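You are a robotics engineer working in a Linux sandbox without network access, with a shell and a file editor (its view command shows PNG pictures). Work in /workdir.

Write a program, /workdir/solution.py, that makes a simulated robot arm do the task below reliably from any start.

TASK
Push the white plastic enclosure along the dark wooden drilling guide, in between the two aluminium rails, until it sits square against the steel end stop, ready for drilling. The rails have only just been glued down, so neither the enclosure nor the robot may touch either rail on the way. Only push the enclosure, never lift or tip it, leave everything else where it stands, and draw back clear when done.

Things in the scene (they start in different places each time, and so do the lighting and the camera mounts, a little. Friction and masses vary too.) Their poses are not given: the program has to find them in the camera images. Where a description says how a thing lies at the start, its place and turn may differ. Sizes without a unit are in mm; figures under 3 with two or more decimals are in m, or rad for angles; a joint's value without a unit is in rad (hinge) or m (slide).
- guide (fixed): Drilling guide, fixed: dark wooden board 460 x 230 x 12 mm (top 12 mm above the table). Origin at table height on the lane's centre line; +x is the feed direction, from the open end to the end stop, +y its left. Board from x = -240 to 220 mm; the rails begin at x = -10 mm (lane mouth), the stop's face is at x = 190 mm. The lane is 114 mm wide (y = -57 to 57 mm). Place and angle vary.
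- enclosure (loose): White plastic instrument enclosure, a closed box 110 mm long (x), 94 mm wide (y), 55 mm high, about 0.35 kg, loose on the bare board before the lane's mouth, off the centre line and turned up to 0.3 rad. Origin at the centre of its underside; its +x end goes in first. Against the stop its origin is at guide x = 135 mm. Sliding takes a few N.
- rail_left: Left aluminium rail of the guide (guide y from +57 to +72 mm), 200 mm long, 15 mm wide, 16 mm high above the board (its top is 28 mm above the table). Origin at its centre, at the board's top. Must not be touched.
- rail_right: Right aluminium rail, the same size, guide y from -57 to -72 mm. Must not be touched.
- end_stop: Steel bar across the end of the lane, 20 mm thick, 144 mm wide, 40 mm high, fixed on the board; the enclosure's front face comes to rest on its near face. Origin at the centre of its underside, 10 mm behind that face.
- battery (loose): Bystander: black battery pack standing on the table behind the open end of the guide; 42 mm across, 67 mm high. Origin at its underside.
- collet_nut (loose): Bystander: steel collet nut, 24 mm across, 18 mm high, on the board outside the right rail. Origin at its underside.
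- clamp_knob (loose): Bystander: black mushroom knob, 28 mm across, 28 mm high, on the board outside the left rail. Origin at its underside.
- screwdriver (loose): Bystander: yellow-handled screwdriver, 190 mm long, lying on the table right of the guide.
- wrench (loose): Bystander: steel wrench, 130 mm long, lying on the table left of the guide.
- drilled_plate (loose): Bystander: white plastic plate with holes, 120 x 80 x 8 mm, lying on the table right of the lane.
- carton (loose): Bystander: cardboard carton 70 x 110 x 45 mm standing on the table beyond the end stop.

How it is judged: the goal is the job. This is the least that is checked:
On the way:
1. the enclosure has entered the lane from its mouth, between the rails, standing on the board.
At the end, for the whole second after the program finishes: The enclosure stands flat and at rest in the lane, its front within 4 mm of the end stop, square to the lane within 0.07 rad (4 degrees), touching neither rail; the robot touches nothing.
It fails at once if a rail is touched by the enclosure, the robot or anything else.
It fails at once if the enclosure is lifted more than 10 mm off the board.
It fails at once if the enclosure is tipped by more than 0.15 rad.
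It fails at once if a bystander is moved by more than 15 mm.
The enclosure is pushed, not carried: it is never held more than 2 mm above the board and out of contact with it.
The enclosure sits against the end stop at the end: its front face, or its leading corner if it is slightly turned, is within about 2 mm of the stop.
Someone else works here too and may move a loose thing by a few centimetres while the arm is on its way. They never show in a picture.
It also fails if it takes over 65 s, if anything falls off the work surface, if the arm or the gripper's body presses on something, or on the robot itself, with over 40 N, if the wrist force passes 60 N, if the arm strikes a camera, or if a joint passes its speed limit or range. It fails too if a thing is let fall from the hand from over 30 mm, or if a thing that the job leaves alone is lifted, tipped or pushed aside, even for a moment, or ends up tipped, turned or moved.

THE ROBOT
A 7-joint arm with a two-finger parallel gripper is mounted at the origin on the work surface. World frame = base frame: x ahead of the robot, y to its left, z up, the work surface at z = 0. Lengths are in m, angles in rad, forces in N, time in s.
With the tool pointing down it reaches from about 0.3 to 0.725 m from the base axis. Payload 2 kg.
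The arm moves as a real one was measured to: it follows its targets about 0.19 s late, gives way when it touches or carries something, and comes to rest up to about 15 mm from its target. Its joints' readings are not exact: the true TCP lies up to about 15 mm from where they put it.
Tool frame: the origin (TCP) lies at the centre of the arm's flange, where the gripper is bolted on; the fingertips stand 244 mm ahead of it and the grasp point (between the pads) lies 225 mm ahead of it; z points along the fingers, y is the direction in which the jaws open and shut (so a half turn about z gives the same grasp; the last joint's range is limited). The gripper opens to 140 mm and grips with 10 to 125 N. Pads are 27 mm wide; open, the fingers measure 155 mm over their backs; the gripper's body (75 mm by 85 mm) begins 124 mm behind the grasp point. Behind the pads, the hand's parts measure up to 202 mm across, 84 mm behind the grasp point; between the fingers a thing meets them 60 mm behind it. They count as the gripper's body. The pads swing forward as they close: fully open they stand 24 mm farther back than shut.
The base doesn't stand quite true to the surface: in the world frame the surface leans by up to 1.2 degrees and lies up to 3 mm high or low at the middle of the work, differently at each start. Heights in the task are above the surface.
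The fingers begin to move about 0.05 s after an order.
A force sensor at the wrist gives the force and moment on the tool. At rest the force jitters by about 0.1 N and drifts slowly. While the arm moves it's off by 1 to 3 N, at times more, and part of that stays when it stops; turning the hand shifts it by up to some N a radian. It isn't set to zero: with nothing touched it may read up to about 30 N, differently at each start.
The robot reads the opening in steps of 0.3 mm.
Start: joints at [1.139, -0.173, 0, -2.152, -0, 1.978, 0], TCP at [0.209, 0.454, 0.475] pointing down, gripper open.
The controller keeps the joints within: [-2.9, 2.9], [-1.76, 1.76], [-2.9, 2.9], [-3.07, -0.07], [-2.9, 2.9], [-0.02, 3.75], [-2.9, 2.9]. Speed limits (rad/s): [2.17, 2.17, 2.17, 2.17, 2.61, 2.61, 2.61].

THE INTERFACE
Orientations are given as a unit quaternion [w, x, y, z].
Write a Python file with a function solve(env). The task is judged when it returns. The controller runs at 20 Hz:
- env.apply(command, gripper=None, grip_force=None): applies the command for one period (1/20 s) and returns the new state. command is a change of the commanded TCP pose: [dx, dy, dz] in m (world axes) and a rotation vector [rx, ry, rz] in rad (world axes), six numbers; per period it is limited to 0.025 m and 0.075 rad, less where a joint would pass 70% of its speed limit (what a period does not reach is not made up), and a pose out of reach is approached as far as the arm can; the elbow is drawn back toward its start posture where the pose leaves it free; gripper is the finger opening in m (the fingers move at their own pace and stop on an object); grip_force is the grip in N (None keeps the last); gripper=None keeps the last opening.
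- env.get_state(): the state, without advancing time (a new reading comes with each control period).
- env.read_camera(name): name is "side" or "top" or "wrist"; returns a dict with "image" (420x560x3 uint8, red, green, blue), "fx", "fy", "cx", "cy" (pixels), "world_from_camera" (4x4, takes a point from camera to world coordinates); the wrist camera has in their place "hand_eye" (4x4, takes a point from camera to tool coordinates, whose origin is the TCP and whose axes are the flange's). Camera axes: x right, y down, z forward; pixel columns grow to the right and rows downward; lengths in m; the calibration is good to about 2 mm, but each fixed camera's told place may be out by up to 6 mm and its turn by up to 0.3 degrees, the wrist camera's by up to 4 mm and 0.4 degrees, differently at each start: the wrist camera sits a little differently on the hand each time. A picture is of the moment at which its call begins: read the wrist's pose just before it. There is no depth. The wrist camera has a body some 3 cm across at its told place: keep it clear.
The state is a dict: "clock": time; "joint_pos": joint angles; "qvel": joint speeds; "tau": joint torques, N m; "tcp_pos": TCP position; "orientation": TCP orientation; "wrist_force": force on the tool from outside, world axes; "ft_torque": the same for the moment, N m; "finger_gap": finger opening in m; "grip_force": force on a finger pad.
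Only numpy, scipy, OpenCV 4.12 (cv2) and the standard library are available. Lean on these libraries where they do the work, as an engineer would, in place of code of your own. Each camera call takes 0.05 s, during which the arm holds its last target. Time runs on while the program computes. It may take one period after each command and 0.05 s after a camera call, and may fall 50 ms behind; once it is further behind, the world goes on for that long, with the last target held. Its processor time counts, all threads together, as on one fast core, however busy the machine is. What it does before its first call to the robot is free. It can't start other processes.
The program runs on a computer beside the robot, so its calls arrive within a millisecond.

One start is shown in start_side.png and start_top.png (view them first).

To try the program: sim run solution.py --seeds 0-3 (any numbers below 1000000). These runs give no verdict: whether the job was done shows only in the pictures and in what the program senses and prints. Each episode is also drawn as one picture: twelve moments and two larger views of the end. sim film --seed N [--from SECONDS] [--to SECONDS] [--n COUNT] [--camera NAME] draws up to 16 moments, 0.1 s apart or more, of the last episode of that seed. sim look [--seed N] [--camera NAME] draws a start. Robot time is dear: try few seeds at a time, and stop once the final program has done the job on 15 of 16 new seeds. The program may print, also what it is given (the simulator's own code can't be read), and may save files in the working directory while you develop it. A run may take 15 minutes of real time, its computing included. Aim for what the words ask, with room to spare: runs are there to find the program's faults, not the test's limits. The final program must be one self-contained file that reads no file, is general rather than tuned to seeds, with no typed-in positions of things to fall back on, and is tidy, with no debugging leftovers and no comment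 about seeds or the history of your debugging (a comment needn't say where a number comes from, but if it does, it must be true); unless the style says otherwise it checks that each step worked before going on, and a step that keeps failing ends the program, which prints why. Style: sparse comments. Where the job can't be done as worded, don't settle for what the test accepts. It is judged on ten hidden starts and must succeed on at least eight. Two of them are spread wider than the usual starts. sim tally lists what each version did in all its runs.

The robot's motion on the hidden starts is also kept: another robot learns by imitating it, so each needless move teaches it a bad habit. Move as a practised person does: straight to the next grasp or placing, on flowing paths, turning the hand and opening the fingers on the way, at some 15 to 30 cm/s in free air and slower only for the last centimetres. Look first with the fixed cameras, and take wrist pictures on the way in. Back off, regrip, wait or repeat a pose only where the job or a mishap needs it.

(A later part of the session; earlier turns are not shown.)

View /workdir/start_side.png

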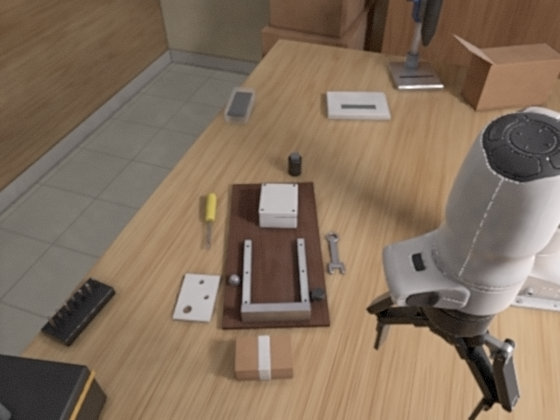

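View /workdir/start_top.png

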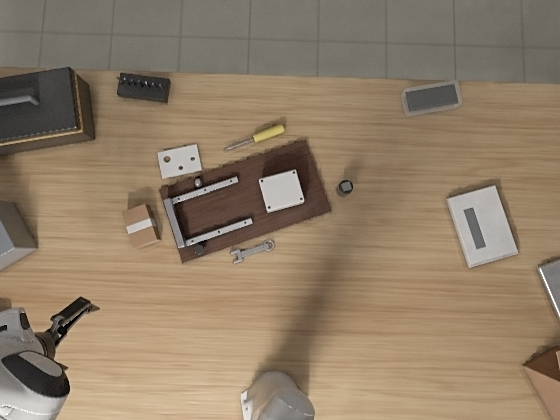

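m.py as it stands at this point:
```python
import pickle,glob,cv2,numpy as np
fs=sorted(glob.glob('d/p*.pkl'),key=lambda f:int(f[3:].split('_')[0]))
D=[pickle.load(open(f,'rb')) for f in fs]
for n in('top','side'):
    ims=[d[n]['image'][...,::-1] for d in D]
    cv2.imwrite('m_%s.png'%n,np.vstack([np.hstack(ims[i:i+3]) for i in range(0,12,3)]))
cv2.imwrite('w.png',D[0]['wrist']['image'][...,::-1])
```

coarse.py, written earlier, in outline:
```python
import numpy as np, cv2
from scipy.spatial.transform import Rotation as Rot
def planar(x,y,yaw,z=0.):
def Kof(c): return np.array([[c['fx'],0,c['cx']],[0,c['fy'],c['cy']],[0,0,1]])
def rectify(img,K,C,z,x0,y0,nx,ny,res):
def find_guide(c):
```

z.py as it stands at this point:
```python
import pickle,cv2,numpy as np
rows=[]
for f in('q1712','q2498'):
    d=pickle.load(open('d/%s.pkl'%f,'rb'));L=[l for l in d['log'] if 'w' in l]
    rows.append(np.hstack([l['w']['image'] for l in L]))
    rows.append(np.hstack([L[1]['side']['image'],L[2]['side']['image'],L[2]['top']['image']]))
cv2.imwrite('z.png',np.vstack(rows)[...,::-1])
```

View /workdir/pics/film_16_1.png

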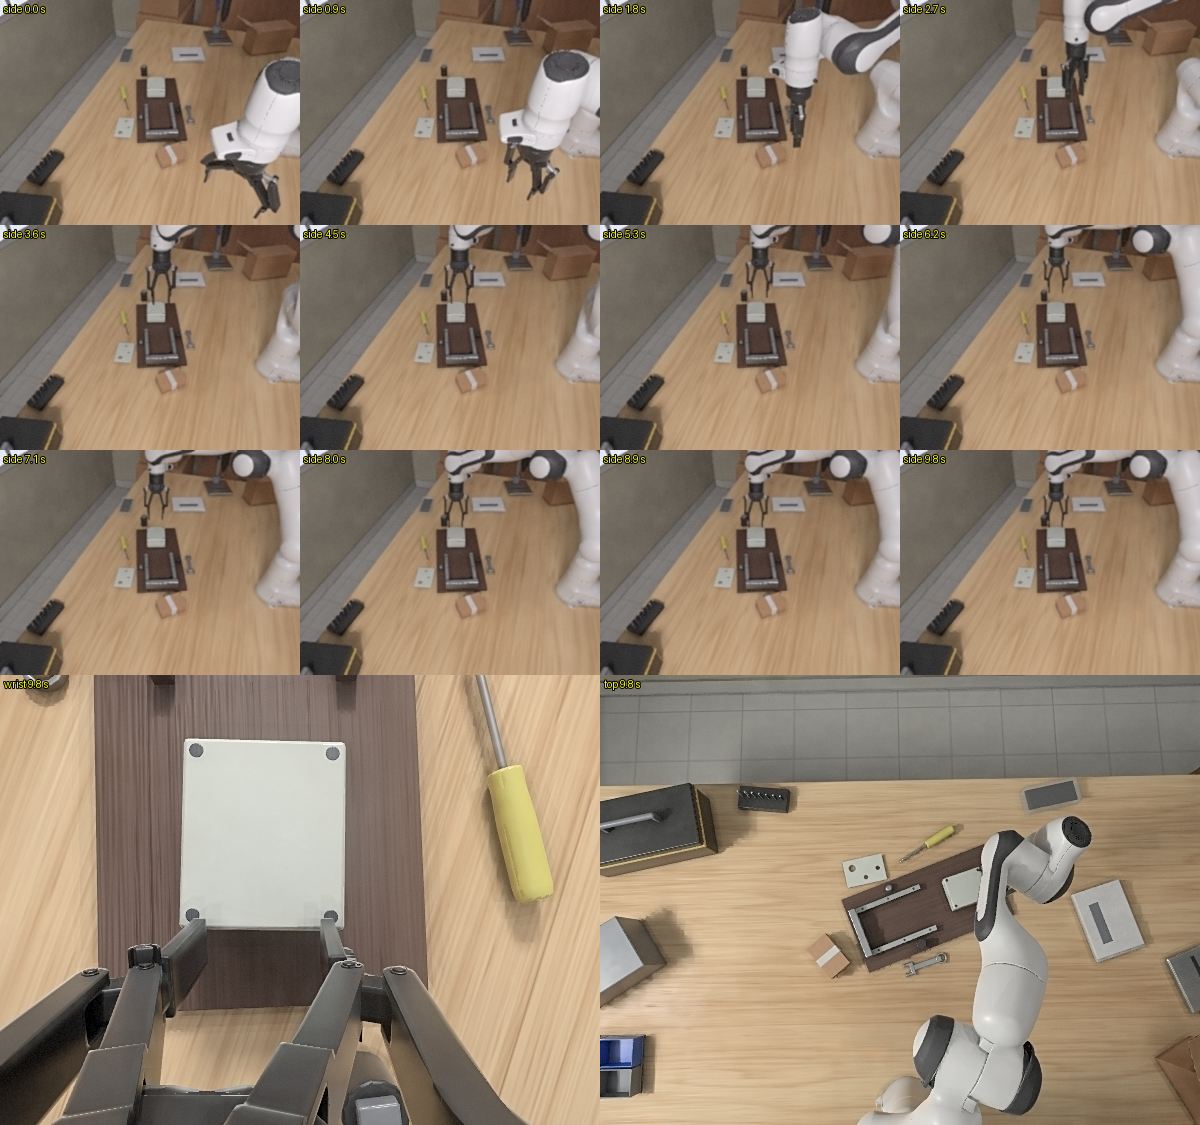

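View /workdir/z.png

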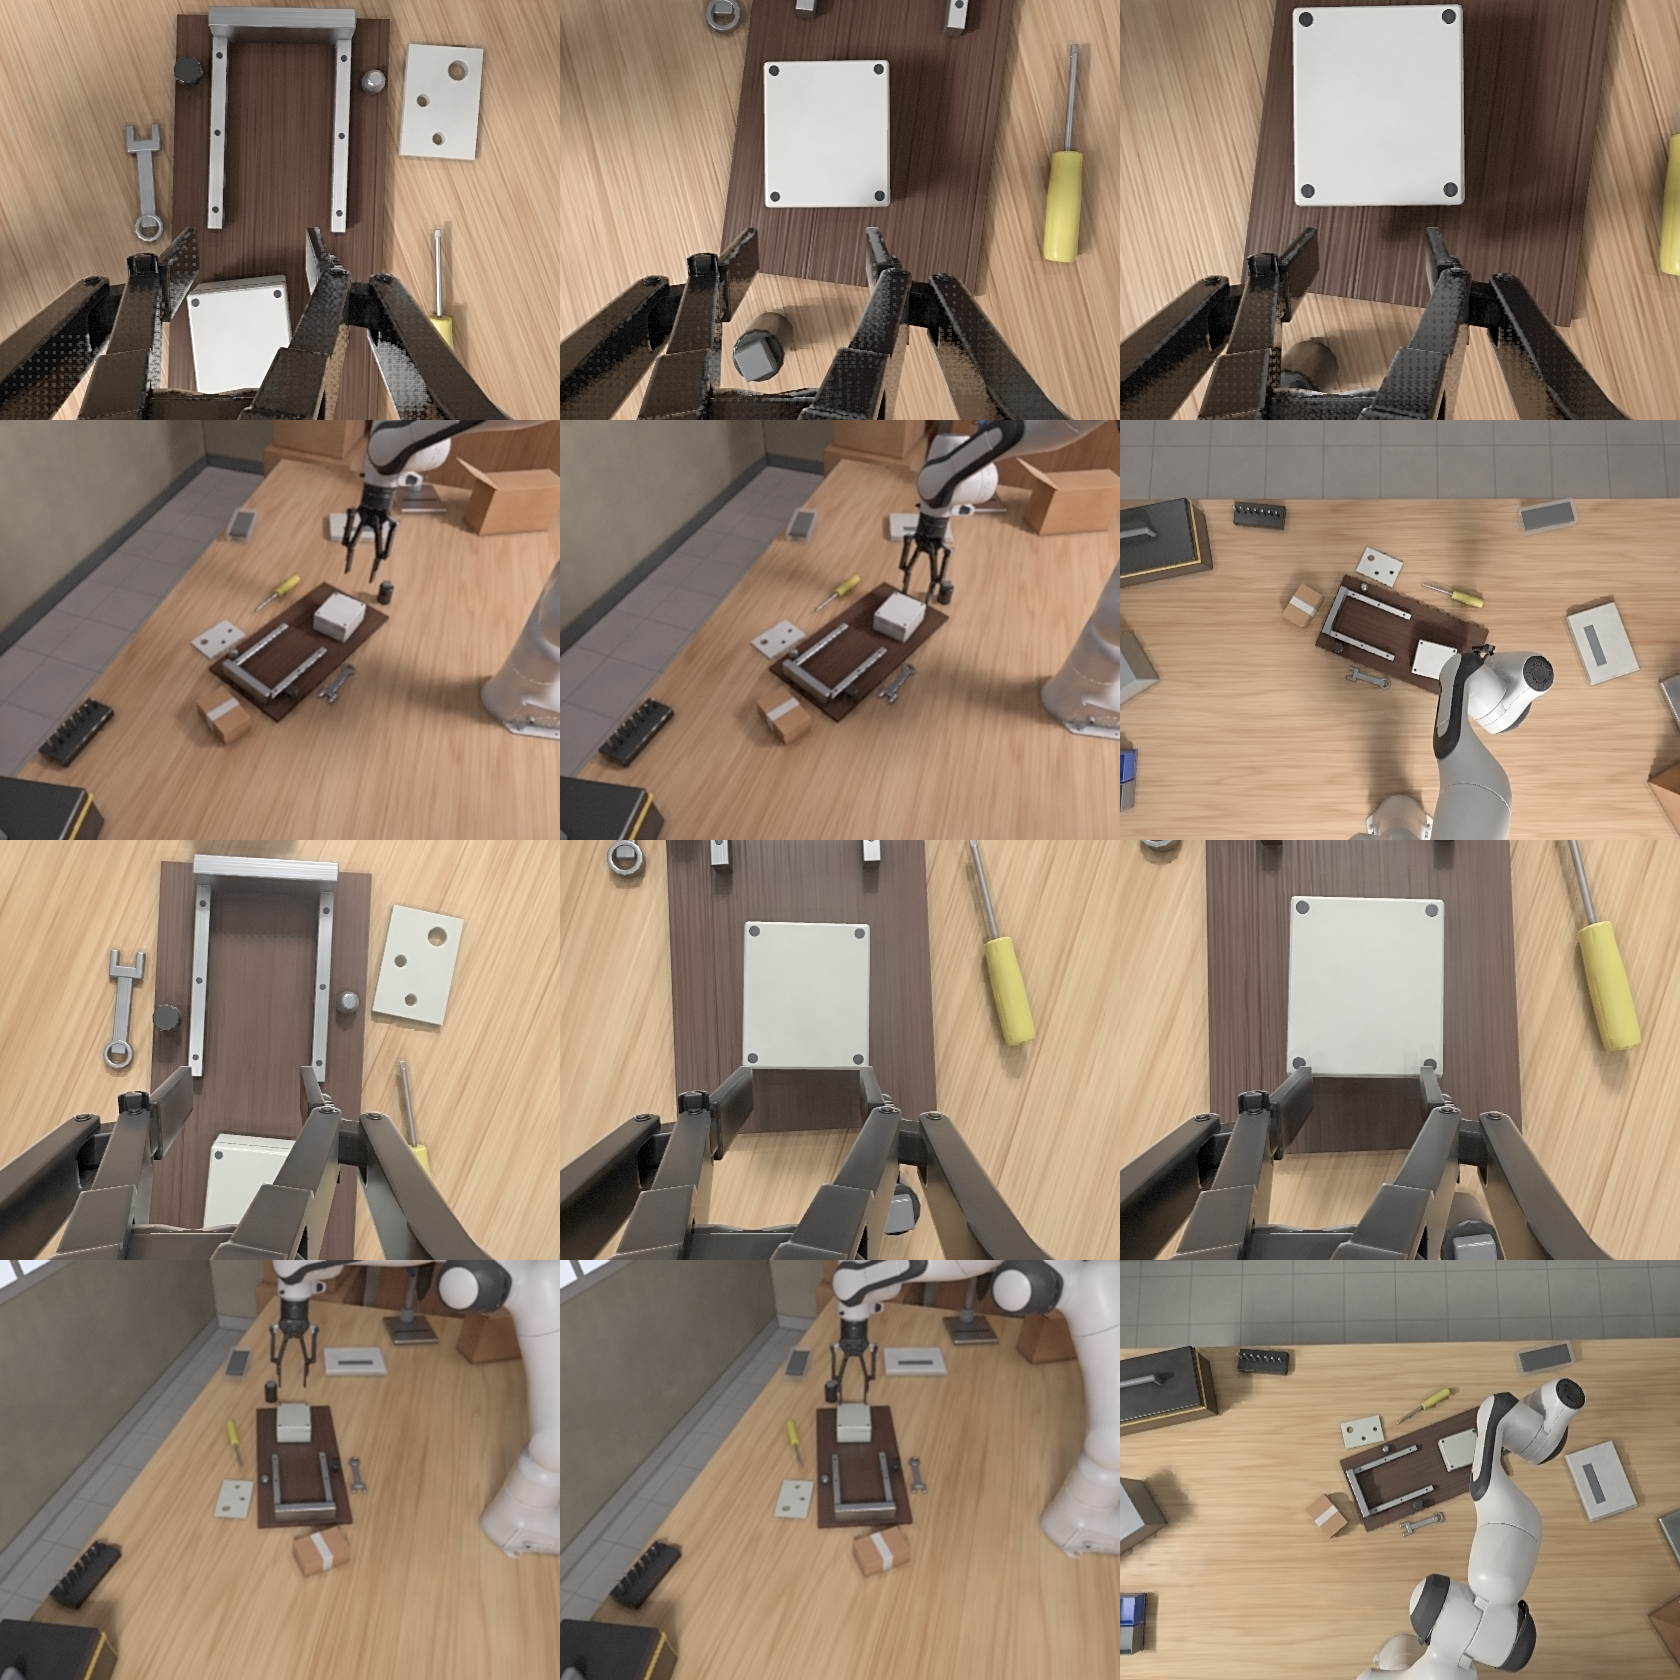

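```bash
cd /workdir; cat > z.py <<'E'
import pickle,cv2,numpy as np
from m import D
from coarse import *
np.set_printoptions(precision=4,suppress=True)
ims=[np.hstack([d['wrist']['image'][215:320,40:140],d['wrist']['image'][215:320,360:460]]) for d in D]
c=D[0]['wrist'];K=Kof(c);E=np.linalg.inv(c['hand_eye'])
def pr(p):
    q=K@(E@np.r_[p,1])[:3];return q[:2]/q[2]
for y in(.07,-.07,.0775,-.0775):
  for x in(-.0135,.0135):print(x,y,pr([x,y,.22]),pr([x,y,.18]))
cv2.imwrite('z.png',cv2.resize(np.vstack([np.hstack(ims[i:i+3]) for i in range(0,12,3)]),None,fx=3,fy=3,interpolation=cv2.INTER_CUBIC)[...,::-1])
for f in('q1712','q2498'):
    d=pickle.load(open('d/%s.pkl'%f,'rb'));L=d['log'][:84]
    p=np.array([l['p'] for l in L]);m=np.array([l['s']['tcp_pos'] for l in L])
    for dl in range(4):
      for a in(.2,.25,.3,.35,.4,.5,.6):
        x=p[0].copy();e=[]
        for i in range(len(p)):
            x+=a*(p[max(i-dl,0)]-x);e.append(m[i]-x)
        e=np.array(e)
        if e.std(0).max()<.005:print(dl,a,e.std(0))
    print([l['s']['finger_gap'] for l in L[:20]])
    print(np.array([l['s']['wrist_force'] for l in d['log'][::6]]))
    L=[l for l in d['log'] if 'w' in l]
    g=L[2 if f=='q1712' else 1]['w']['image'].min(2)
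    cv2.imwrite(f+'.png',np.hstack([cv2.resize(L[2]['w']['image'][:280,140:400],None,fx=3,fy=3,interpolation=cv2.INTER_CUBIC),cv2.resize(L[0]['w']['image'][:280,140:400],None,fx=3,fy=3,interpolation=cv2.INTER_CUBIC)])[...,::-1])
E
python3 z.py
```

View /workdir/z.png

View /workdir/q1712.png

```text
-0.0135 0.07 [116.6209 228.0274] [ 78.2325 251.153 ]
0.0135 0.07 [120.8703 275.2594] [ 84.6643 308.3733]
-0.0135 -0.07 [376.1128 227.9475] [398.564  251.0583]
0.0135 -0.07 [373.6527 275.1878] [394.833  308.2908]
-0.0135 0.0775 [102.7215 228.0316] [ 61.0749 251.1581]
0.0135 0.0775 [107.3302 275.2632] [ 68.051  308.3777]
-0.0135 -0.0775 [390.0161 227.9432] [415.7276 251.0532]
0.0135 -0.0775 [387.1965 275.1839] [411.452  308.2863]
[0.139988, 0.130192, 0.11755199999999999, 0.10522799999999999, 0.09258799999999999, 0.080264, 0.06762399999999999, 0.064148, 0.064148, 0.064148, 0.064148, 0.064148, 0.064148, 0.064148, 0.064148, 0.064148, 0.064148, 0.064148, 0.064148, 0.064148]
[[  7.0278  13.9342 -23.6705]
 [  6.7685  14.1928 -23.3756]
 [  6.7385  14.8594 -24.2724]
 [  8.207   13.9396 -23.9538]
 [  8.8942  15.4989 -24.4297]
 [  9.3731  12.3765 -23.8257]
 [  9.8252  10.7474 -23.4754]
 [  9.4686  11.4658 -22.7249]
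 [  7.979    7.2736 -24.3425]
 [  8.7359   7.0446 -23.3461]
 [  6.6184   6.9356 -24.2268]
 [  7.2636   8.354  -25.0514]
 [  6.6014   7.316  -23.9844]
 [  6.0577   8.0531 -24.0741]
 [  6.294    8.3032 -24.2064]
 [  6.8611   8.0591 -24.1257]
 [  3.7582   7.3539 -25.9064]
 [  5.5498   7.4956 -23.7348]
 [  6.3478   6.4603 -23.8362]
 [  6.4148   7.7297 -24.1502]
 [  6.713    8.177  -24.133 ]
 [  6.3329   8.1328 -23.9314]
 [  6.7129   8.5611 -22.9561]
 [  6.3327   8.372  -23.1813]
 [  6.613    8.3901 -25.1604]
 [  6.7035   8.1942 -24.2108]
 [  7.0042   8.1336 -24.2496]]
[0.139988, 0.130192, 0.11755199999999999, 0.10522799999999999, 0.09258799999999999, 0.080264, 0.06762399999999999, 0.064148, 0.064148, 0.064148, 0.064148, 0.064148, 0.064148, 0.064148, 0.064148, 0.064148, 0.064148, 0.064148, 0.064148, 0.064148]
[[  2.0983 -13.2336  -6.0024]
 [  1.7297 -12.1909  -5.4725]
 [  1.4527 -12.6692  -5.6555]
 [ -0.0328 -12.9313  -7.5395]
 [  4.0142 -12.2569  -7.5081]
 [ -0.8381 -12.8971  -7.2804]
 [ -0.4871 -12.765   -5.526 ]
 [ -0.4799 -12.1962  -5.5433]
 [  0.3239 -12.5011  -5.105 ]
 [ -1.9663 -13.2769  -5.0335]
 [ -0.8549 -11.2864  -7.8105]
 [ -2.2132 -12.3218  -7.314 ]
 [ -1.0799 -11.4197  -6.4074]
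 [ -0.9431 -11.0469  -5.923 ]
 [ -1.2907 -11.5523  -6.4002]
 [ -1.0348 -10.7749  -5.8437]
 [ -0.9625 -11.5099  -4.1474]
 [ -0.4423 -11.5892  -5.9755]
 [ -0.8644 -11.8024  -6.8417]
 [ -0.725  -11.1634  -5.9748]
 [ -1.5626 -11.0557  -5.9115]
 [ -1.1877 -11.1188  -6.1477]
 [ -1.4011 -10.4284  -5.1311]
 [ -1.2898 -10.8991  -5.271 ]
 [ -1.2582 -11.7347   3.3748]
 [ -1.3924 -11.9229   4.7913]
 [ -1.0094 -11.7917   4.8916]]
```

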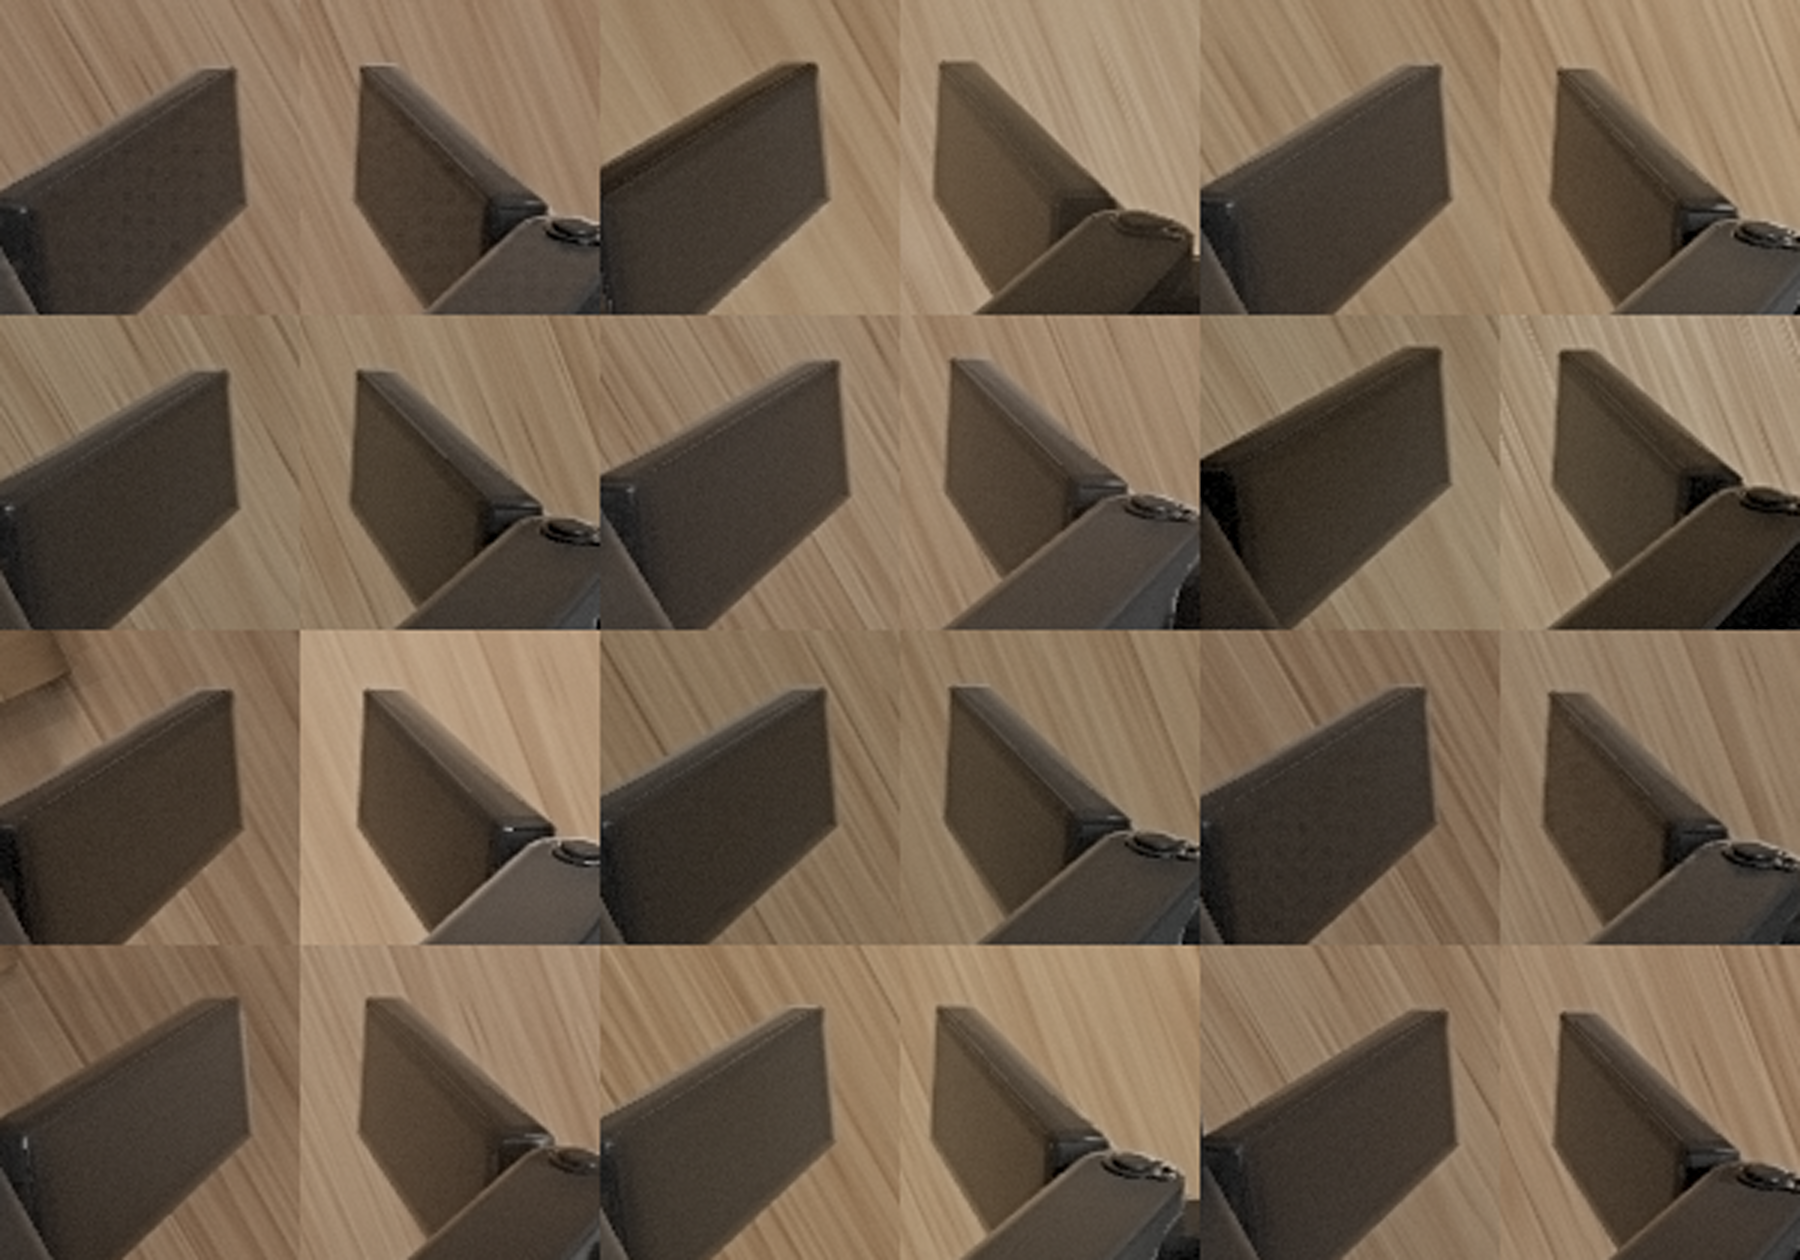

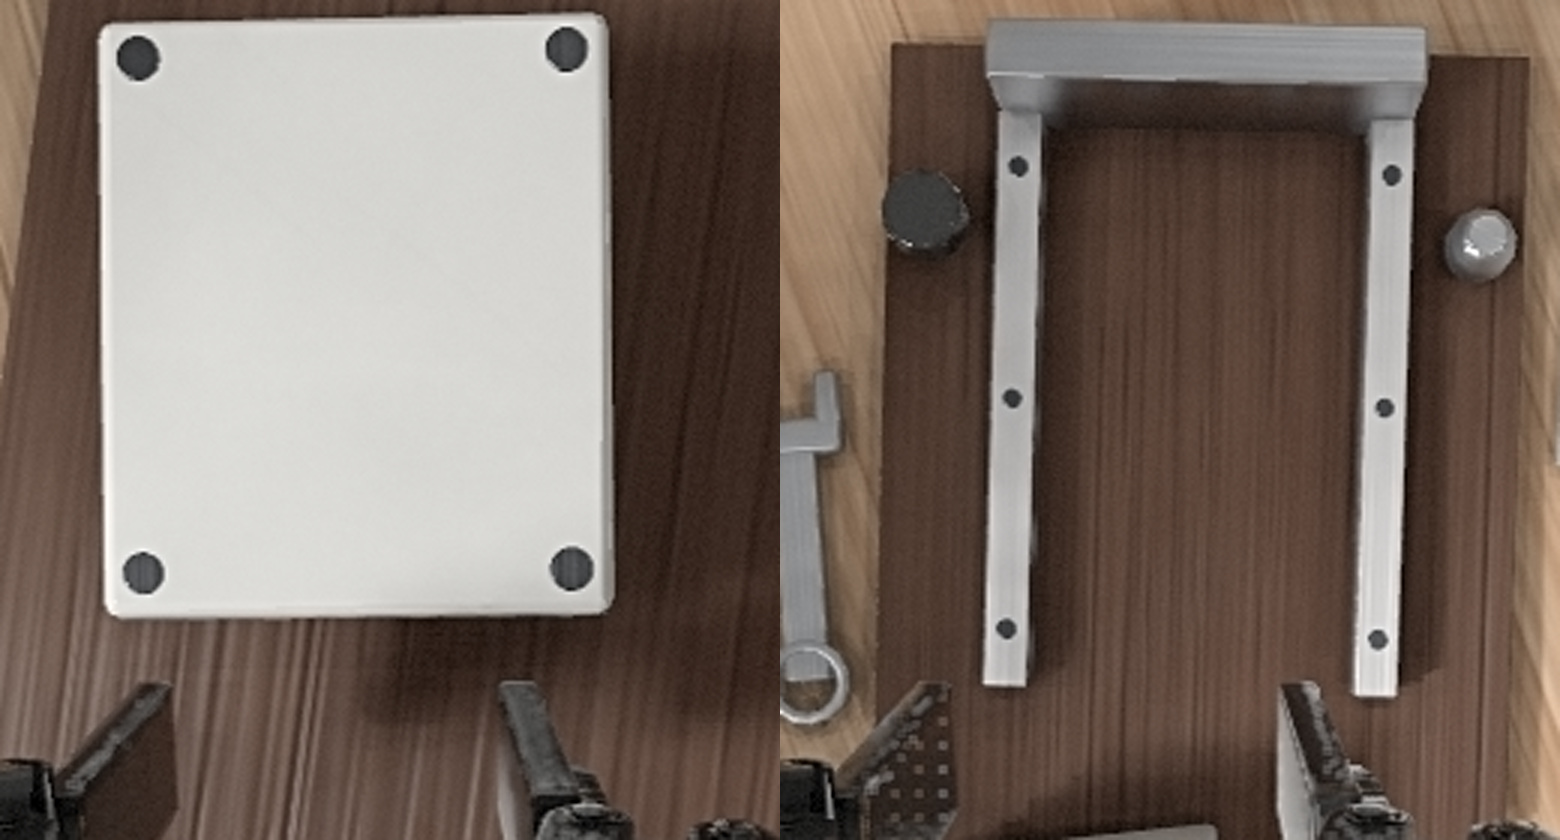

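```bash
cd /workdir; cat > vis.py <<'E'
"""Push the enclosure down the drilling guide to the end stop, steered by the wrist camera.

Poses are in the guide's frame unless named otherwise; lengths are in m.
"""
import cv2
import numpy as np
from scipy.spatial.transform import Rotation

cv2.setNumThreads(1)

BOARD_BACK, BOARD_FRONT, BOARD_HALF, BOARD_TOP = -0.240, 0.220, 0.115, 0.012
MOUTH, STOP, STOP_BACK, STOP_TOP = -0.010, 0.190, 0.210, 0.052
LANE_HALF, RAIL_OUTER, RAIL_TOP = 0.057, 0.072, 0.028
HALF_LEN, HALF_WID, LID = 0.055, 0.047, 0.067
PAD_HALF, PAD_THICK, OPEN = 0.0135, 0.0075, 0.140


class Failure(Exception):
    pass


def pose(rotation, position):
    T = np.eye(4)
    T[:3, :3], T[:3, 3] = rotation, position
    return T


def turn(rotvec):
    return cv2.Rodrigues(np.asarray(rotvec, float))[0]


def rotvec_of(R):
    return Rotation.from_matrix(R).as_rotvec()


def planar(x, y, yaw):
    return pose(turn([0, 0, yaw]), [x, y, 0])


def transform(T, points):
    return np.asarray(points) @ T[:3, :3].T + T[:3, 3]


def tip_reach(gap):
    """Flange to fingertips; the pads swing back on their links as they open."""
    return 0.144 + np.sqrt(0.1 ** 2 - (gap / 2 - 0.005) ** 2)


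# An outline is an array of samples: point, tangent, and the side toward which the picture brightens.
def line(a, b, bright, step=0.008):
    a, b = np.array(a, float), np.array(b, float)
    length = np.linalg.norm(b - a)
    n = max(2, int(length / step))
    return np.array([[a + (b - a) * (i + 0.5) / n, (b - a) / length, bright] for i in range(n)])


def screw(x, y, z, radius):
    angles = np.arange(8) * np.pi / 4
    return np.array([[[x + radius * c, y + radius * s, z], [-s, c, 0], [c, s, 0]]
                     for c, s in zip(np.cos(angles), np.sin(angles))])


def guide_outline():
    parts = [line([x, -BOARD_HALF, BOARD_TOP], [x, BOARD_HALF, BOARD_TOP], [np.sign(x), 0, 0], 0.012)
             for x in (BOARD_BACK, BOARD_FRONT)]
    for s in (1, -1):
        parts += [line([BOARD_BACK, s * BOARD_HALF, BOARD_TOP], [BOARD_FRONT, s * BOARD_HALF, BOARD_TOP],
                       [0, s, 0], 0.012),
                  line([MOUTH, s * RAIL_OUTER, RAIL_TOP], [STOP - 0.01, s * RAIL_OUTER, RAIL_TOP], [0, -s, 0])]
        parts += [screw(x, s * 0.0645, RAIL_TOP, 0.003) for x in (0.010, 0.090, 0.170)]
    return np.concatenate(parts)


def lid_outline():
    x, y, z = HALF_LEN, HALF_WID, LID - 0.002
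    parts = []
    for s in (1, -1):
        parts += [line([0.006 - x, s * y, z], [x - 0.006, s * y, z], [0, -s, 0]),
                  line([s * x, 0.006 - y, z], [s * x, y - 0.006, z], [-s, 0, 0])]
        parts += [screw(k * 0.047, s * 0.039, LID, 0.004) for k in (1, -1)]
    return np.concatenate(parts)


def pad_outline():
    z, parts = tip_reach(OPEN), []
    for s in (1, -1):
        y, back = s * OPEN / 2, s * (OPEN / 2 + PAD_THICK)
        parts += [line([-PAD_HALF, y, z], [PAD_HALF, y, z], [0, -s, 0], 0.002),
                  line([PAD_HALF, y, z - 0.025], [PAD_HALF, y, z], [1, 0, 0], 0.003),
                  line([-PAD_HALF, y, z], [-PAD_HALF, back - s * 0.002, z], [-1, 0, 0], 0.001)]
    return np.concatenate(parts)


GUIDE, ENCLOSURE, PADS = guide_outline(), lid_outline(), pad_outline()


class Picture:
    def __init__(self, shot):
        self.K = np.array([[shot["fx"], 0, shot["cx"]], [0, shot["fy"], shot["cy"]], [0, 0, 1]])
        blue = shot["image"][..., 2].astype(np.float32)
        self.level = cv2.GaussianBlur(np.sqrt(blue + 4), (0, 0), 0.8)
        self.clear = np.zeros(blue.shape, np.uint8)
        self.clear[3:-3, 3:-3] = 1

    def project(self, camera, points):
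        p = (np.asarray(points) - camera[:3, 3]) @ camera[:3, :3] @ self.K.T
        return p[..., :2] / np.maximum(p[..., 2:], 1e-3)

    @staticmethod
    def sample(image, uv, mode=cv2.INTER_LINEAR):
        return cv2.remap(image, uv.astype(np.float32), None, mode)

    def plan_view(self, camera, z, corner, size, cell):
        """The plane at height z seen from above, and the part of it that is in sight."""
        grid = [[cell, 0, corner[0]], [0, cell, corner[1]], [0, 0, z], [0, 0, 1]]
        H = self.K @ np.linalg.inv(camera)[:3] @ grid
        return [cv2.warpPerspective(im, H, size, flags=cv2.INTER_LINEAR | cv2.WARP_INVERSE_MAP)
                for im in (self.level, self.clear.astype(np.float32))]

    def edges(self, camera, outline, reach):
        """For each sample: its pixel, its normal, the offset to the edge, in sight?, edge found?"""
        point, tangent, bright = outline.transpose(1, 0, 2)
        uv = self.project(camera, point)
        along = self.project(camera, point + 1e-3 * tangent) - uv
        normal = along[:, ::-1] * [1, -1] / np.linalg.norm(along, axis=1, keepdims=True)
        normal *= np.sign((normal * (self.project(camera, point + 1e-3 * bright) - uv)).sum(1))[:, None]
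        steps = np.arange(-reach - 2, reach + 3)
        profile = self.sample(self.level, uv[:, None] + steps[:, None] * normal[:, None])
        clear = self.sample(self.clear, uv[:, None] + steps[:, None] * normal[:, None], cv2.INTER_NEAREST)
        slope = (profile[:, 2:] - profile[:, :-2]) / 2 * clear[:, 1:-1]
        peak = 1 + slope[:, 1:-1].argmax(1)
        a, b, c = (slope[np.arange(len(uv)), peak + k] for k in (-1, 0, 1))
        offset = peak - reach - 1 + 0.5 * (c - a) / np.maximum(2 * b - a - c, 1e-6)
        in_sight = clear[:, reach:reach + 5].all(1)
        return uv, normal, offset, in_sight, in_sight & (b > 0.35) & (b >= a) & (b >= c)


def best_match(view, in_sight, cell, radius, angles, regions):
    """Where a pattern of bright and dark regions fits a plan view best: contrast, x, y, angle."""
    n = int(radius / cell)
    X, Y = np.meshgrid(*[np.arange(-n, n + 1) * cell] * 2)
    view = (view - view[in_sight > 0.99].mean()) * (in_sight > 0.99)
    best = (-np.inf, 0, 0, 0)
    for a in angles:
        masks = regions(np.cos(a) * X + np.sin(a) * Y, np.cos(a) * Y - np.sin(a) * X)
        pattern = sum(weight * mask / mask.sum() for weight, mask in masks).astype(np.float32)
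        _, score, _, (i, j) = cv2.minMaxLoc(cv2.matchTemplate(view.astype(np.float32), pattern, cv2.TM_CCORR))
        best = max(best, (score, (i + n) * cell, (j + n) * cell, a))
    return best


def guide_regions(x, y):
    y = abs(y)
    inside = np.minimum.reduce([x - BOARD_BACK, BOARD_FRONT - x, BOARD_HALF - y])
    metal = (x > MOUTH) & (x < STOP_BACK) & (y < RAIL_OUTER) & ((y > LANE_HALF) | (x > STOP))
    wood = (inside > 0) & ~metal & ((x > -0.04) | (inside < 0.02))
    return (1, metal), (1, (inside < 0) & (inside > -0.015)), (-2, wood)


def lid_regions(x, y):
    inside = np.minimum(HALF_LEN - abs(x), HALF_WID - abs(y))
    return (1, (inside > 0) & (inside < 0.02)), (-1, (inside < 0) & (inside > -0.012))


def find_guide(picture, camera, centre, spread, angles, cell=0.006):
    half = np.add(spread, 0.28)
    corner = np.subtract(centre, half)
    view = picture.plan_view(camera, 0.02, corner, tuple((2 * half / cell).astype(int)), cell)
    score, x, y, yaw = best_match(*view, cell, 0.28, angles, guide_regions)
    return planar(corner[0] + x, corner[1] + y, yaw)


def find_enclosure(picture, camera, cell=0.003):
    corner = (-0.29, -0.18)
    view = picture.plan_view(camera, LID, corner, (110, 120), cell)
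    score, x, y, yaw = best_match(*view, cell, 0.087, np.arange(-0.66, 0.67, 0.06), lid_regions)
    return np.array([corner[0] + x, corner[1] + y, yaw])


def calibrate_hand_eye(shot):
    """Shift the told camera place until the open pads lie where the picture shows them."""
    picture, camera = Picture(shot), np.array(shot["hand_eye"], float)
    for reach in (16, 12, 8, 4, 3):
        uv, normal, offset, _, found = picture.edges(camera, PADS, reach)
        J = np.stack([((picture.project(camera, PADS[:, 0] - d) - uv) * normal).sum(1) / 1e-4
                      for d in 1e-4 * np.eye(3)], 1)
        camera[:3, 3] += robust_step(J[found], offset[found], np.eye(3) / 0.01 ** 2, np.zeros(3), reach)[0]
    if (found & (abs(offset) < 1.5)).mean() < 0.5:
        raise Failure("the finger pads are not seen in the wrist picture")
    return camera


def robust_step(J, residual, prior, prior_error, reach):
    weight = np.ones(len(residual))
    for scale in (reach / 2, reach / 4, max(reach / 8, 0.7)):
        info = prior + (J.T * weight) @ J
        step = np.linalg.solve(info, (J.T * weight) @ residual - prior @ prior_error)
        weight = 1 / (1 + ((residual - J @ step) / scale) ** 2) ** 2
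    return step, info


def nudged(camera, box, step):
    return pose(turn(step[3:6]) @ camera[:3, :3], camera[:3, 3] + step[:3]), box + step[6:]


def fit_scene(picture, camera, box, covariance, reaches):
    """Fit camera pose (6) and enclosure pose (3) to the outlines; also count the samples that agree."""
    prior, total = np.linalg.inv(covariance), np.zeros(9)
    on_box = np.arange(len(GUIDE) + len(ENCLOSURE)) >= len(GUIDE)
    corners = [[i * (HALF_LEN + 0.002), j * (HALF_WID + 0.002), z]
               for i in (1, -1) for j in (1, -1) for z in (BOARD_TOP, LID)]

    def points(b):
        return np.vstack([GUIDE[:, 0], transform(planar(*b), ENCLOSURE[:, 0])])

    for reach in reaches:
        outline = np.concatenate([GUIDE, ENCLOSURE @ turn([0, 0, box[2]]).T])
        outline[:, 0] = points(box)
        uv, normal, offset, in_sight, found = picture.edges(camera, outline, reach)
        hidden = np.zeros_like(picture.clear)
        hull = cv2.convexHull(picture.project(camera, transform(planar(*box), corners)).astype(np.int32))
        cv2.fillConvexPoly(hidden, hull, 1)
        in_sight &= on_box | (picture.sample(hidden, uv[None], cv2.INTER_NEAREST)[0] == 0)
        # A straight edge is only sharp where the side face below it is turned away from the camera.
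        outward = np.where((outline[:, 0, 2] > BOARD_TOP)[:, None], -outline[:, 2], outline[:, 2])
        in_sight &= IS_SCREW | (((camera[:3, 3] - outline[:, 0]) * outward).sum(1) < 0.01 + SLACK * camera[2, 3])
        found &= in_sight
        moved = [nudged(camera, box, d) for d in 1e-5 * np.eye(9)]
        J = np.stack([((picture.project(c, points(b)) - uv) * normal).sum(1) / 1e-5 for c, b in moved], 1)
        step, info = robust_step(J[found], offset[found], prior, total, reach)
        camera, box = nudged(camera, box, step)
        total += step
    agree = found & (abs(offset - J @ step) < 1.2)
    DBG.update(uv=uv,normal=normal,offset=offset-J@step,found=found,in_sight=in_sight,agree=agree)
    counts = [(int(agree[part].sum()), int(in_sight[part].sum())) for part in (~on_box, on_box)]
    return camera, box, np.linalg.inv(info), counts
DBG={};SLACK=0.0
_o=np.concatenate([GUIDE,ENCLOSURE]);IS_SCREW=np.isclose(_o[:,0,2],LID)|(np.isclose(_o[:,0,2],RAIL_TOP)&(abs(_o[:,0,1])<.07))
E
cat > t1.py <<'E'
from vis import *
import pickle,time
from m import D
np.set_printoptions(precision=4,suppress=True,linewidth=160)
def draw(img,s=2):
    im=cv2.resize(img[...,::-1],None,fx=s,fy=s,interpolation=cv2.INTER_CUBIC)
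    for uv,n,o,f,v,a in zip(*[DBG[k] for k in('uv','normal','offset','found','in_sight','agree')]):
        if v:cv2.circle(im,tuple(((uv+.5)*s).astype(int)),2,(0,255,0) if a else (0,0,255),-1)
    return im
if __name__=='__main__':
  for d in D:
    he=calibrate_hand_eye(d['wrist'])
    t=time.process_time()
    p=Picture(d['top']);W=d['top']['world_from_camera']
    G=find_guide(p,W,(.55,0),(.25,.35),np.radians(np.arange(0,360,5)))
    cam=np.linalg.inv(G)@W;b=find_enclosure(p,cam)
    cam,b2,P,cnt=fit_scene(p,cam,b,np.diag([.02,.02,.005,.01,.01,.05,.01,.01,.1])**2,(4,3,2))
    print((he-d['wrist']['hand_eye'])[:3,3]*1e3,b,b2,cnt,time.process_time()-t)
  ims=[]
  for f,k in(('q1712',0),('q2498',1)):
    d=pickle.load(open('d/%s.pkl'%f,'rb'))
    he=calibrate_hand_eye(D[k]['wrist']);Gi=np.linalg.inv(d['G']);row=[]
    for l in [l for l in d['log'] if 'w' in l]:
        t=time.process_time()
        T=pose(Rotation.from_quat(l['s']['orientation'],scalar_first=True).as_matrix(),l['s']['tcp_pos'])
        p=Picture(l['w']);p.clear[225:]=0
        cam=Gi@T@he
        b=np.array([-.125,.03,.12]) if k==0 else np.array([-.125,0,-.07])
        if not row: cam=np.linalg.inv(find_guide(p,cam,(0,0),(.05,.05),(-.05,0,.05),.004))@cam
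        else: b=find_enclosure(p,cam)
        cam,b2,P,cnt=fit_scene(p,cam,b,np.diag([.01,.01,.01,.02,.02,.03,.01,.01,.1])**2,(10,6,3,3))
        Gi=cam@np.linalg.inv(T@he)
        print(b2,cnt,np.sqrt(np.diag(P)),(Gi@d['G'])[:3,3],rotvec_of((Gi@d['G'])[:3,:3]),time.process_time()-t)
        row.append(draw(l['w']['image'])[:500,200:900])
        if len(row)>1:
            n=len(GUIDE);print((DBG['offset']*DBG['found'])[n:].round(1))
    ims.append(np.hstack(row))
    L=d['log'][:84]
    p=np.array([l['p'] for l in L]);m=np.array([l['s']['tcp_pos'] for l in L]);r=[]
    for dl in range(5):
      for a in(.15,.2,.25,.3,.35,.4,.5,.6,.8):
        x=p[0].copy();e=[]
        for i in range(len(p)):
            x+=a*(p[max(i-dl,0)]-x);e.append(m[i]-x)
        r.append((np.linalg.norm(np.std(e,0)),dl,a))
    print(sorted(r)[:5]);print((m-p)[::6],[l['s']['clock'] for l in L[:5]])
  cv2.imwrite('z.png',np.vstack(ims))
E
python3 t1.py
```

View /workdir/z.png

```text
[-3.63    1.4551  3.3057] [-0.125  0.039  0.12 ] [-0.1197  0.0295  0.1334] [(141, 185), (65, 66)] 0.05314079099999991
[-2.9125 -2.1735  2.4163] [-0.128 -0.006 -0.   ] [-0.1283 -0.0069 -0.0508] [(162, 185), (50, 54)] 0.05453005099999997
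[-4.0062  1.4267  1.1457] [-0.131  0.012 -0.24 ] [-0.1243  0.0164 -0.2658] [(119, 147), (62, 64)] 0.06100013599999987
[-1.2295  0.5004  3.759 ] [-0.134  0.003 -0.24 ] [-0.133  -0.0033 -0.2079] [(129, 147), (51, 54)] 0.05312707900000002
[-0.5966  0.5803 -0.9655] [-0.122 -0.009 -0.18 ] [-0.1225 -0.0084 -0.194 ] [(124, 147), (50, 54)] 0.05319830399999992
[1.9527 1.6454 0.4542] [-0.14  -0.006 -0.3  ] [-0.1341 -0.0081 -0.2758] [(198, 208), (63, 64)] 0.05060422900000017
[-1.754   1.6256  4.8584] [-0.122  0.012 -0.12 ] [-0.1153  0.009  -0.1025] [(155, 208), (73, 76)] 0.0484307100000001
[-1.848  -0.3523  2.9786] [-0.137  0.042  0.12 ] [-0.1301  0.0279  0.1877] [(112, 147), (63, 64)] 0.048271450999999965
[-2.183  -0.5092  2.8073] [-0.116  0.003 -0.12 ] [-0.1178 -0.0076 -0.0805] [(135, 147), (49, 54)] 0.049800985000000075
[-0.9525  2.2314  3.231 ] [-0.122  0.039  0.24 ] [-0.1194  0.0285  0.2518] [(128, 147), (52, 54)] 0.04808929400000017
[-3.5078 -2.1481  0.2499] [-0.131 -0.018  0.18 ] [-0.1251 -0.0261  0.2037] [(154, 185), (51, 54)] 0.04908049499999989
[-4.2645  2.2201  0.3032] [-0.134  0.039 -0.24 ] [-0.1309  0.0306 -0.224 ] [(132, 185), (62, 64)] 0.04894988899999997
[-0.125  0.03   0.12 ] [(80, 134), (0, 0)] [0.0036 0.0029 0.001  0.0068 0.0082 0.0022 0.01   0.01   0.1   ] [-0.0036  0.0063 -0.001 ] [ 0.0138 -0.0024  0.0069] 0.011694486000000115
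[-0.1387  0.029   0.1366] [(24, 33), (76, 76)] [0.0072 0.0039 0.001  0.0106 0.0096 0.0043 0.0072 0.0009 0.0052] [-0.0013  0.0028  0.0025] [ 0.0097 -0.0128  0.0044] 0.010635437999999997
[ 0.1 -0.1 -0.   0.   0.  -0.1  0.   0.1 -0.2 -0.1 -0.  -0.1  0.6  0.4  0.4  0.5  0.3  0.6  0.4  0.3  0.2  0.2  0.2  0.2 -0.1 -1.  -0.6 -0.3 -0.3  0.1 -0.3
 -0.5 -0.7 -0.9 -0.5 -0.5 -0.4 -0.2 -0.1  0.1 -0.  -0.  -0.1 -0.1 -0.1 -0.1 -0.1  0.   0.2  0.  -0.  -0.   0.   0.1  0.1  0.   0.   0.2  0.2  0.  -0.1 -0.1
 -0.7 -0.9 -0.3 -0.2 -0.4 -0.1 -0.1 -0.2 -0.7 -0.4 -0.3 -0.2 -0.3 -0. ]
[-0.1383  0.0291  0.1453] [(19, 26), (72, 72)] [0.0071 0.0024 0.0006 0.0078 0.0068 0.005  0.0071 0.0007 0.0054] [-0.0037  0.0028  0.001 ] [0.0064 0.0009 0.0106] 0.01045869399999999
[-0.  -0.  -0.2  0.  -0.1 -0.1 -0.   0.   0.2  0.   0.1  0.1  0.   0.   0.   0.   0.9  0.7  0.6  0.8  0.6  0.4  0.6  0.3 -0.1 -0.9 -0.3 -0.3 -0.2  0.1  0.2
  0.2 -0.3 -0.7 -0.7 -0.9 -0.7 -0.3 -0.2 -0.1 -0.1 -0.3  0.1  0.  -0.1 -0.  -0.1  0.1  0.1  0.4 -0.3 -0.3 -0.3 -0.3  0.  -0.1 -0.2 -0.1 -0.1  0.2  0.2 -0.1
 -0.4 -0.9  0.1 -0.2 -0.5 -0.2  0.2 -0.1 -0.7 -0.8 -0.2 -0.2 -0.   0.3]
[(np.float64(0.007658868328155523), 3, 0.8), (np.float64(0.007665023955131632), 2, 0.4), (np.float64(0.007730781503879183), 3, 0.6), (np.float64(0.00775794602533616), 1, 0.3), (np.float64(0.007856634351885912), 2, 0.5)]
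[[-0.0002  0.0003  0.    ]
 [-0.0049  0.0128  0.001 ]
 [-0.0064  0.0292 -0.0004]
 [-0.0085  0.0378  0.0008]
 [-0.0105  0.0418  0.0021]
 [-0.0122  0.0429  0.0028]
 [-0.0138  0.0415  0.0028]
 [-0.0168  0.0377  0.0039]
 [-0.0239  0.0319  0.0034]
 [-0.0246  0.0271  0.0025]
 [-0.0201  0.0202  0.0018]
 [-0.013   0.0103  0.0004]
 [-0.0054 -0.0011 -0.0012]
 [-0.0041 -0.0002 -0.0013]] [0.2, 0.25, 0.3, 0.35, 0.4]
[-0.125  0.    -0.07 ] [(129, 142), (0, 0)] [0.0024 0.0022 0.0007 0.005  0.0056 0.0016 0.01   0.01   0.1   ] [ 0.027  -0.0017  0.0025] [-0.0144 -0.0187  0.0322] 0.01168712499999991
[-0.129  -0.0056 -0.0544] [(42, 43), (64, 64)] [0.0025 0.0034 0.0007 0.0088 0.0063 0.0027 0.001  0.0008 0.0037] [ 0.0252 -0.0042  0.007 ] [-0.0194 -0.0235  0.0315] 0.010002403999999965
[ 0.2  0.   0.   0.   0.1  0.1 -0.   0.  -0.  -0.1  0.   0.   0.2  0.1  0.  -0.1  0.1 -0.1 -0.1 -0.1  0.  -0.2  0.3  0.4  0.3 -0.1 -0.2 -0.2 -0.3 -0.1 -0.7
 -0.1 -0.2  0.2 -0.  -0.1 -0.6 -0.7 -0.1 -0.2 -0.  -0.   0.1  0.1  0.1  0.1 -0.  -0.1 -0.   0.1 -0.  -0.  -0.  -0.  -0.  -0.  -0.  -0.  -0.  -0.   0.  -0.1
 -0.4 -0.3 -0.1 -0.1  0.   0.1 -0.7 -0.4 -0.1 -0.1 -0.   0.1  0.1 -0.2]
[-0.1279 -0.0057 -0.0476] [(27, 27), (59, 59)] [0.0071 0.0034 0.0006 0.0103 0.0061 0.0032 0.0071 0.001  0.0042] [ 0.0247 -0.0041  0.0072] [-0.0187 -0.0222  0.0293] 0.009899336000000147
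[ 0.   0.  -0.  -0.   0.  -0.  -0.   0.   0.1 -0.  -0.1 -0.1  0.1  0.2  0.1 -0.   0.1  0.  -0.1  0.  -0.1 -0.1  0.6  1.   0.5 -0.1 -0.3 -0.5 -0.2 -0.2 -0.9
 -0.1  0.1 -0.  -0.  -0.  -0.4 -0.8 -0.2 -0.1 -0.1  0.  -0.  -0.  -0.1  0.   0.  -0.   0.1  0.1 -0.  -0.  -0.  -0.  -0.  -0.  -0.  -0.  -0.  -0.   0.1 -0.1
 -0.4 -0.3  0.  -0.  -0.   0.4 -0.6 -0.4 -0.4 -0.  -0.  -0.  -0.   0. ]
[(np.float64(0.008219508470338558), 2, 0.4), (np.float64(0.008282160988155709), 3, 0.8), (np.float64(0.00828981362342746), 3, 0.6), (np.float64(0.008330965899217127), 1, 0.3), (np.float64(0.008484762667451476), 2, 0.35)]
[[-0.0002  0.0003  0.    ]
 [-0.0065  0.0142  0.001 ]
 [-0.009   0.0318 -0.0007]
 [-0.0116  0.0413  0.0001]
 [-0.014   0.046   0.0008]
 [-0.0164  0.047   0.001 ]
 [-0.0197  0.0448  0.0018]
 [-0.03    0.0384  0.0018]
 [-0.0324  0.0353  0.0028]
 [-0.0293  0.0303  0.0021]
 [-0.0234  0.0225  0.0013]
 [-0.0145  0.0103 -0.0003]
 [-0.0045 -0.0007 -0.0023]
 [-0.0022  0.0003 -0.0024]] [0.2417, 0.2917, 0.3417, 0.3917, 0.4417]
```

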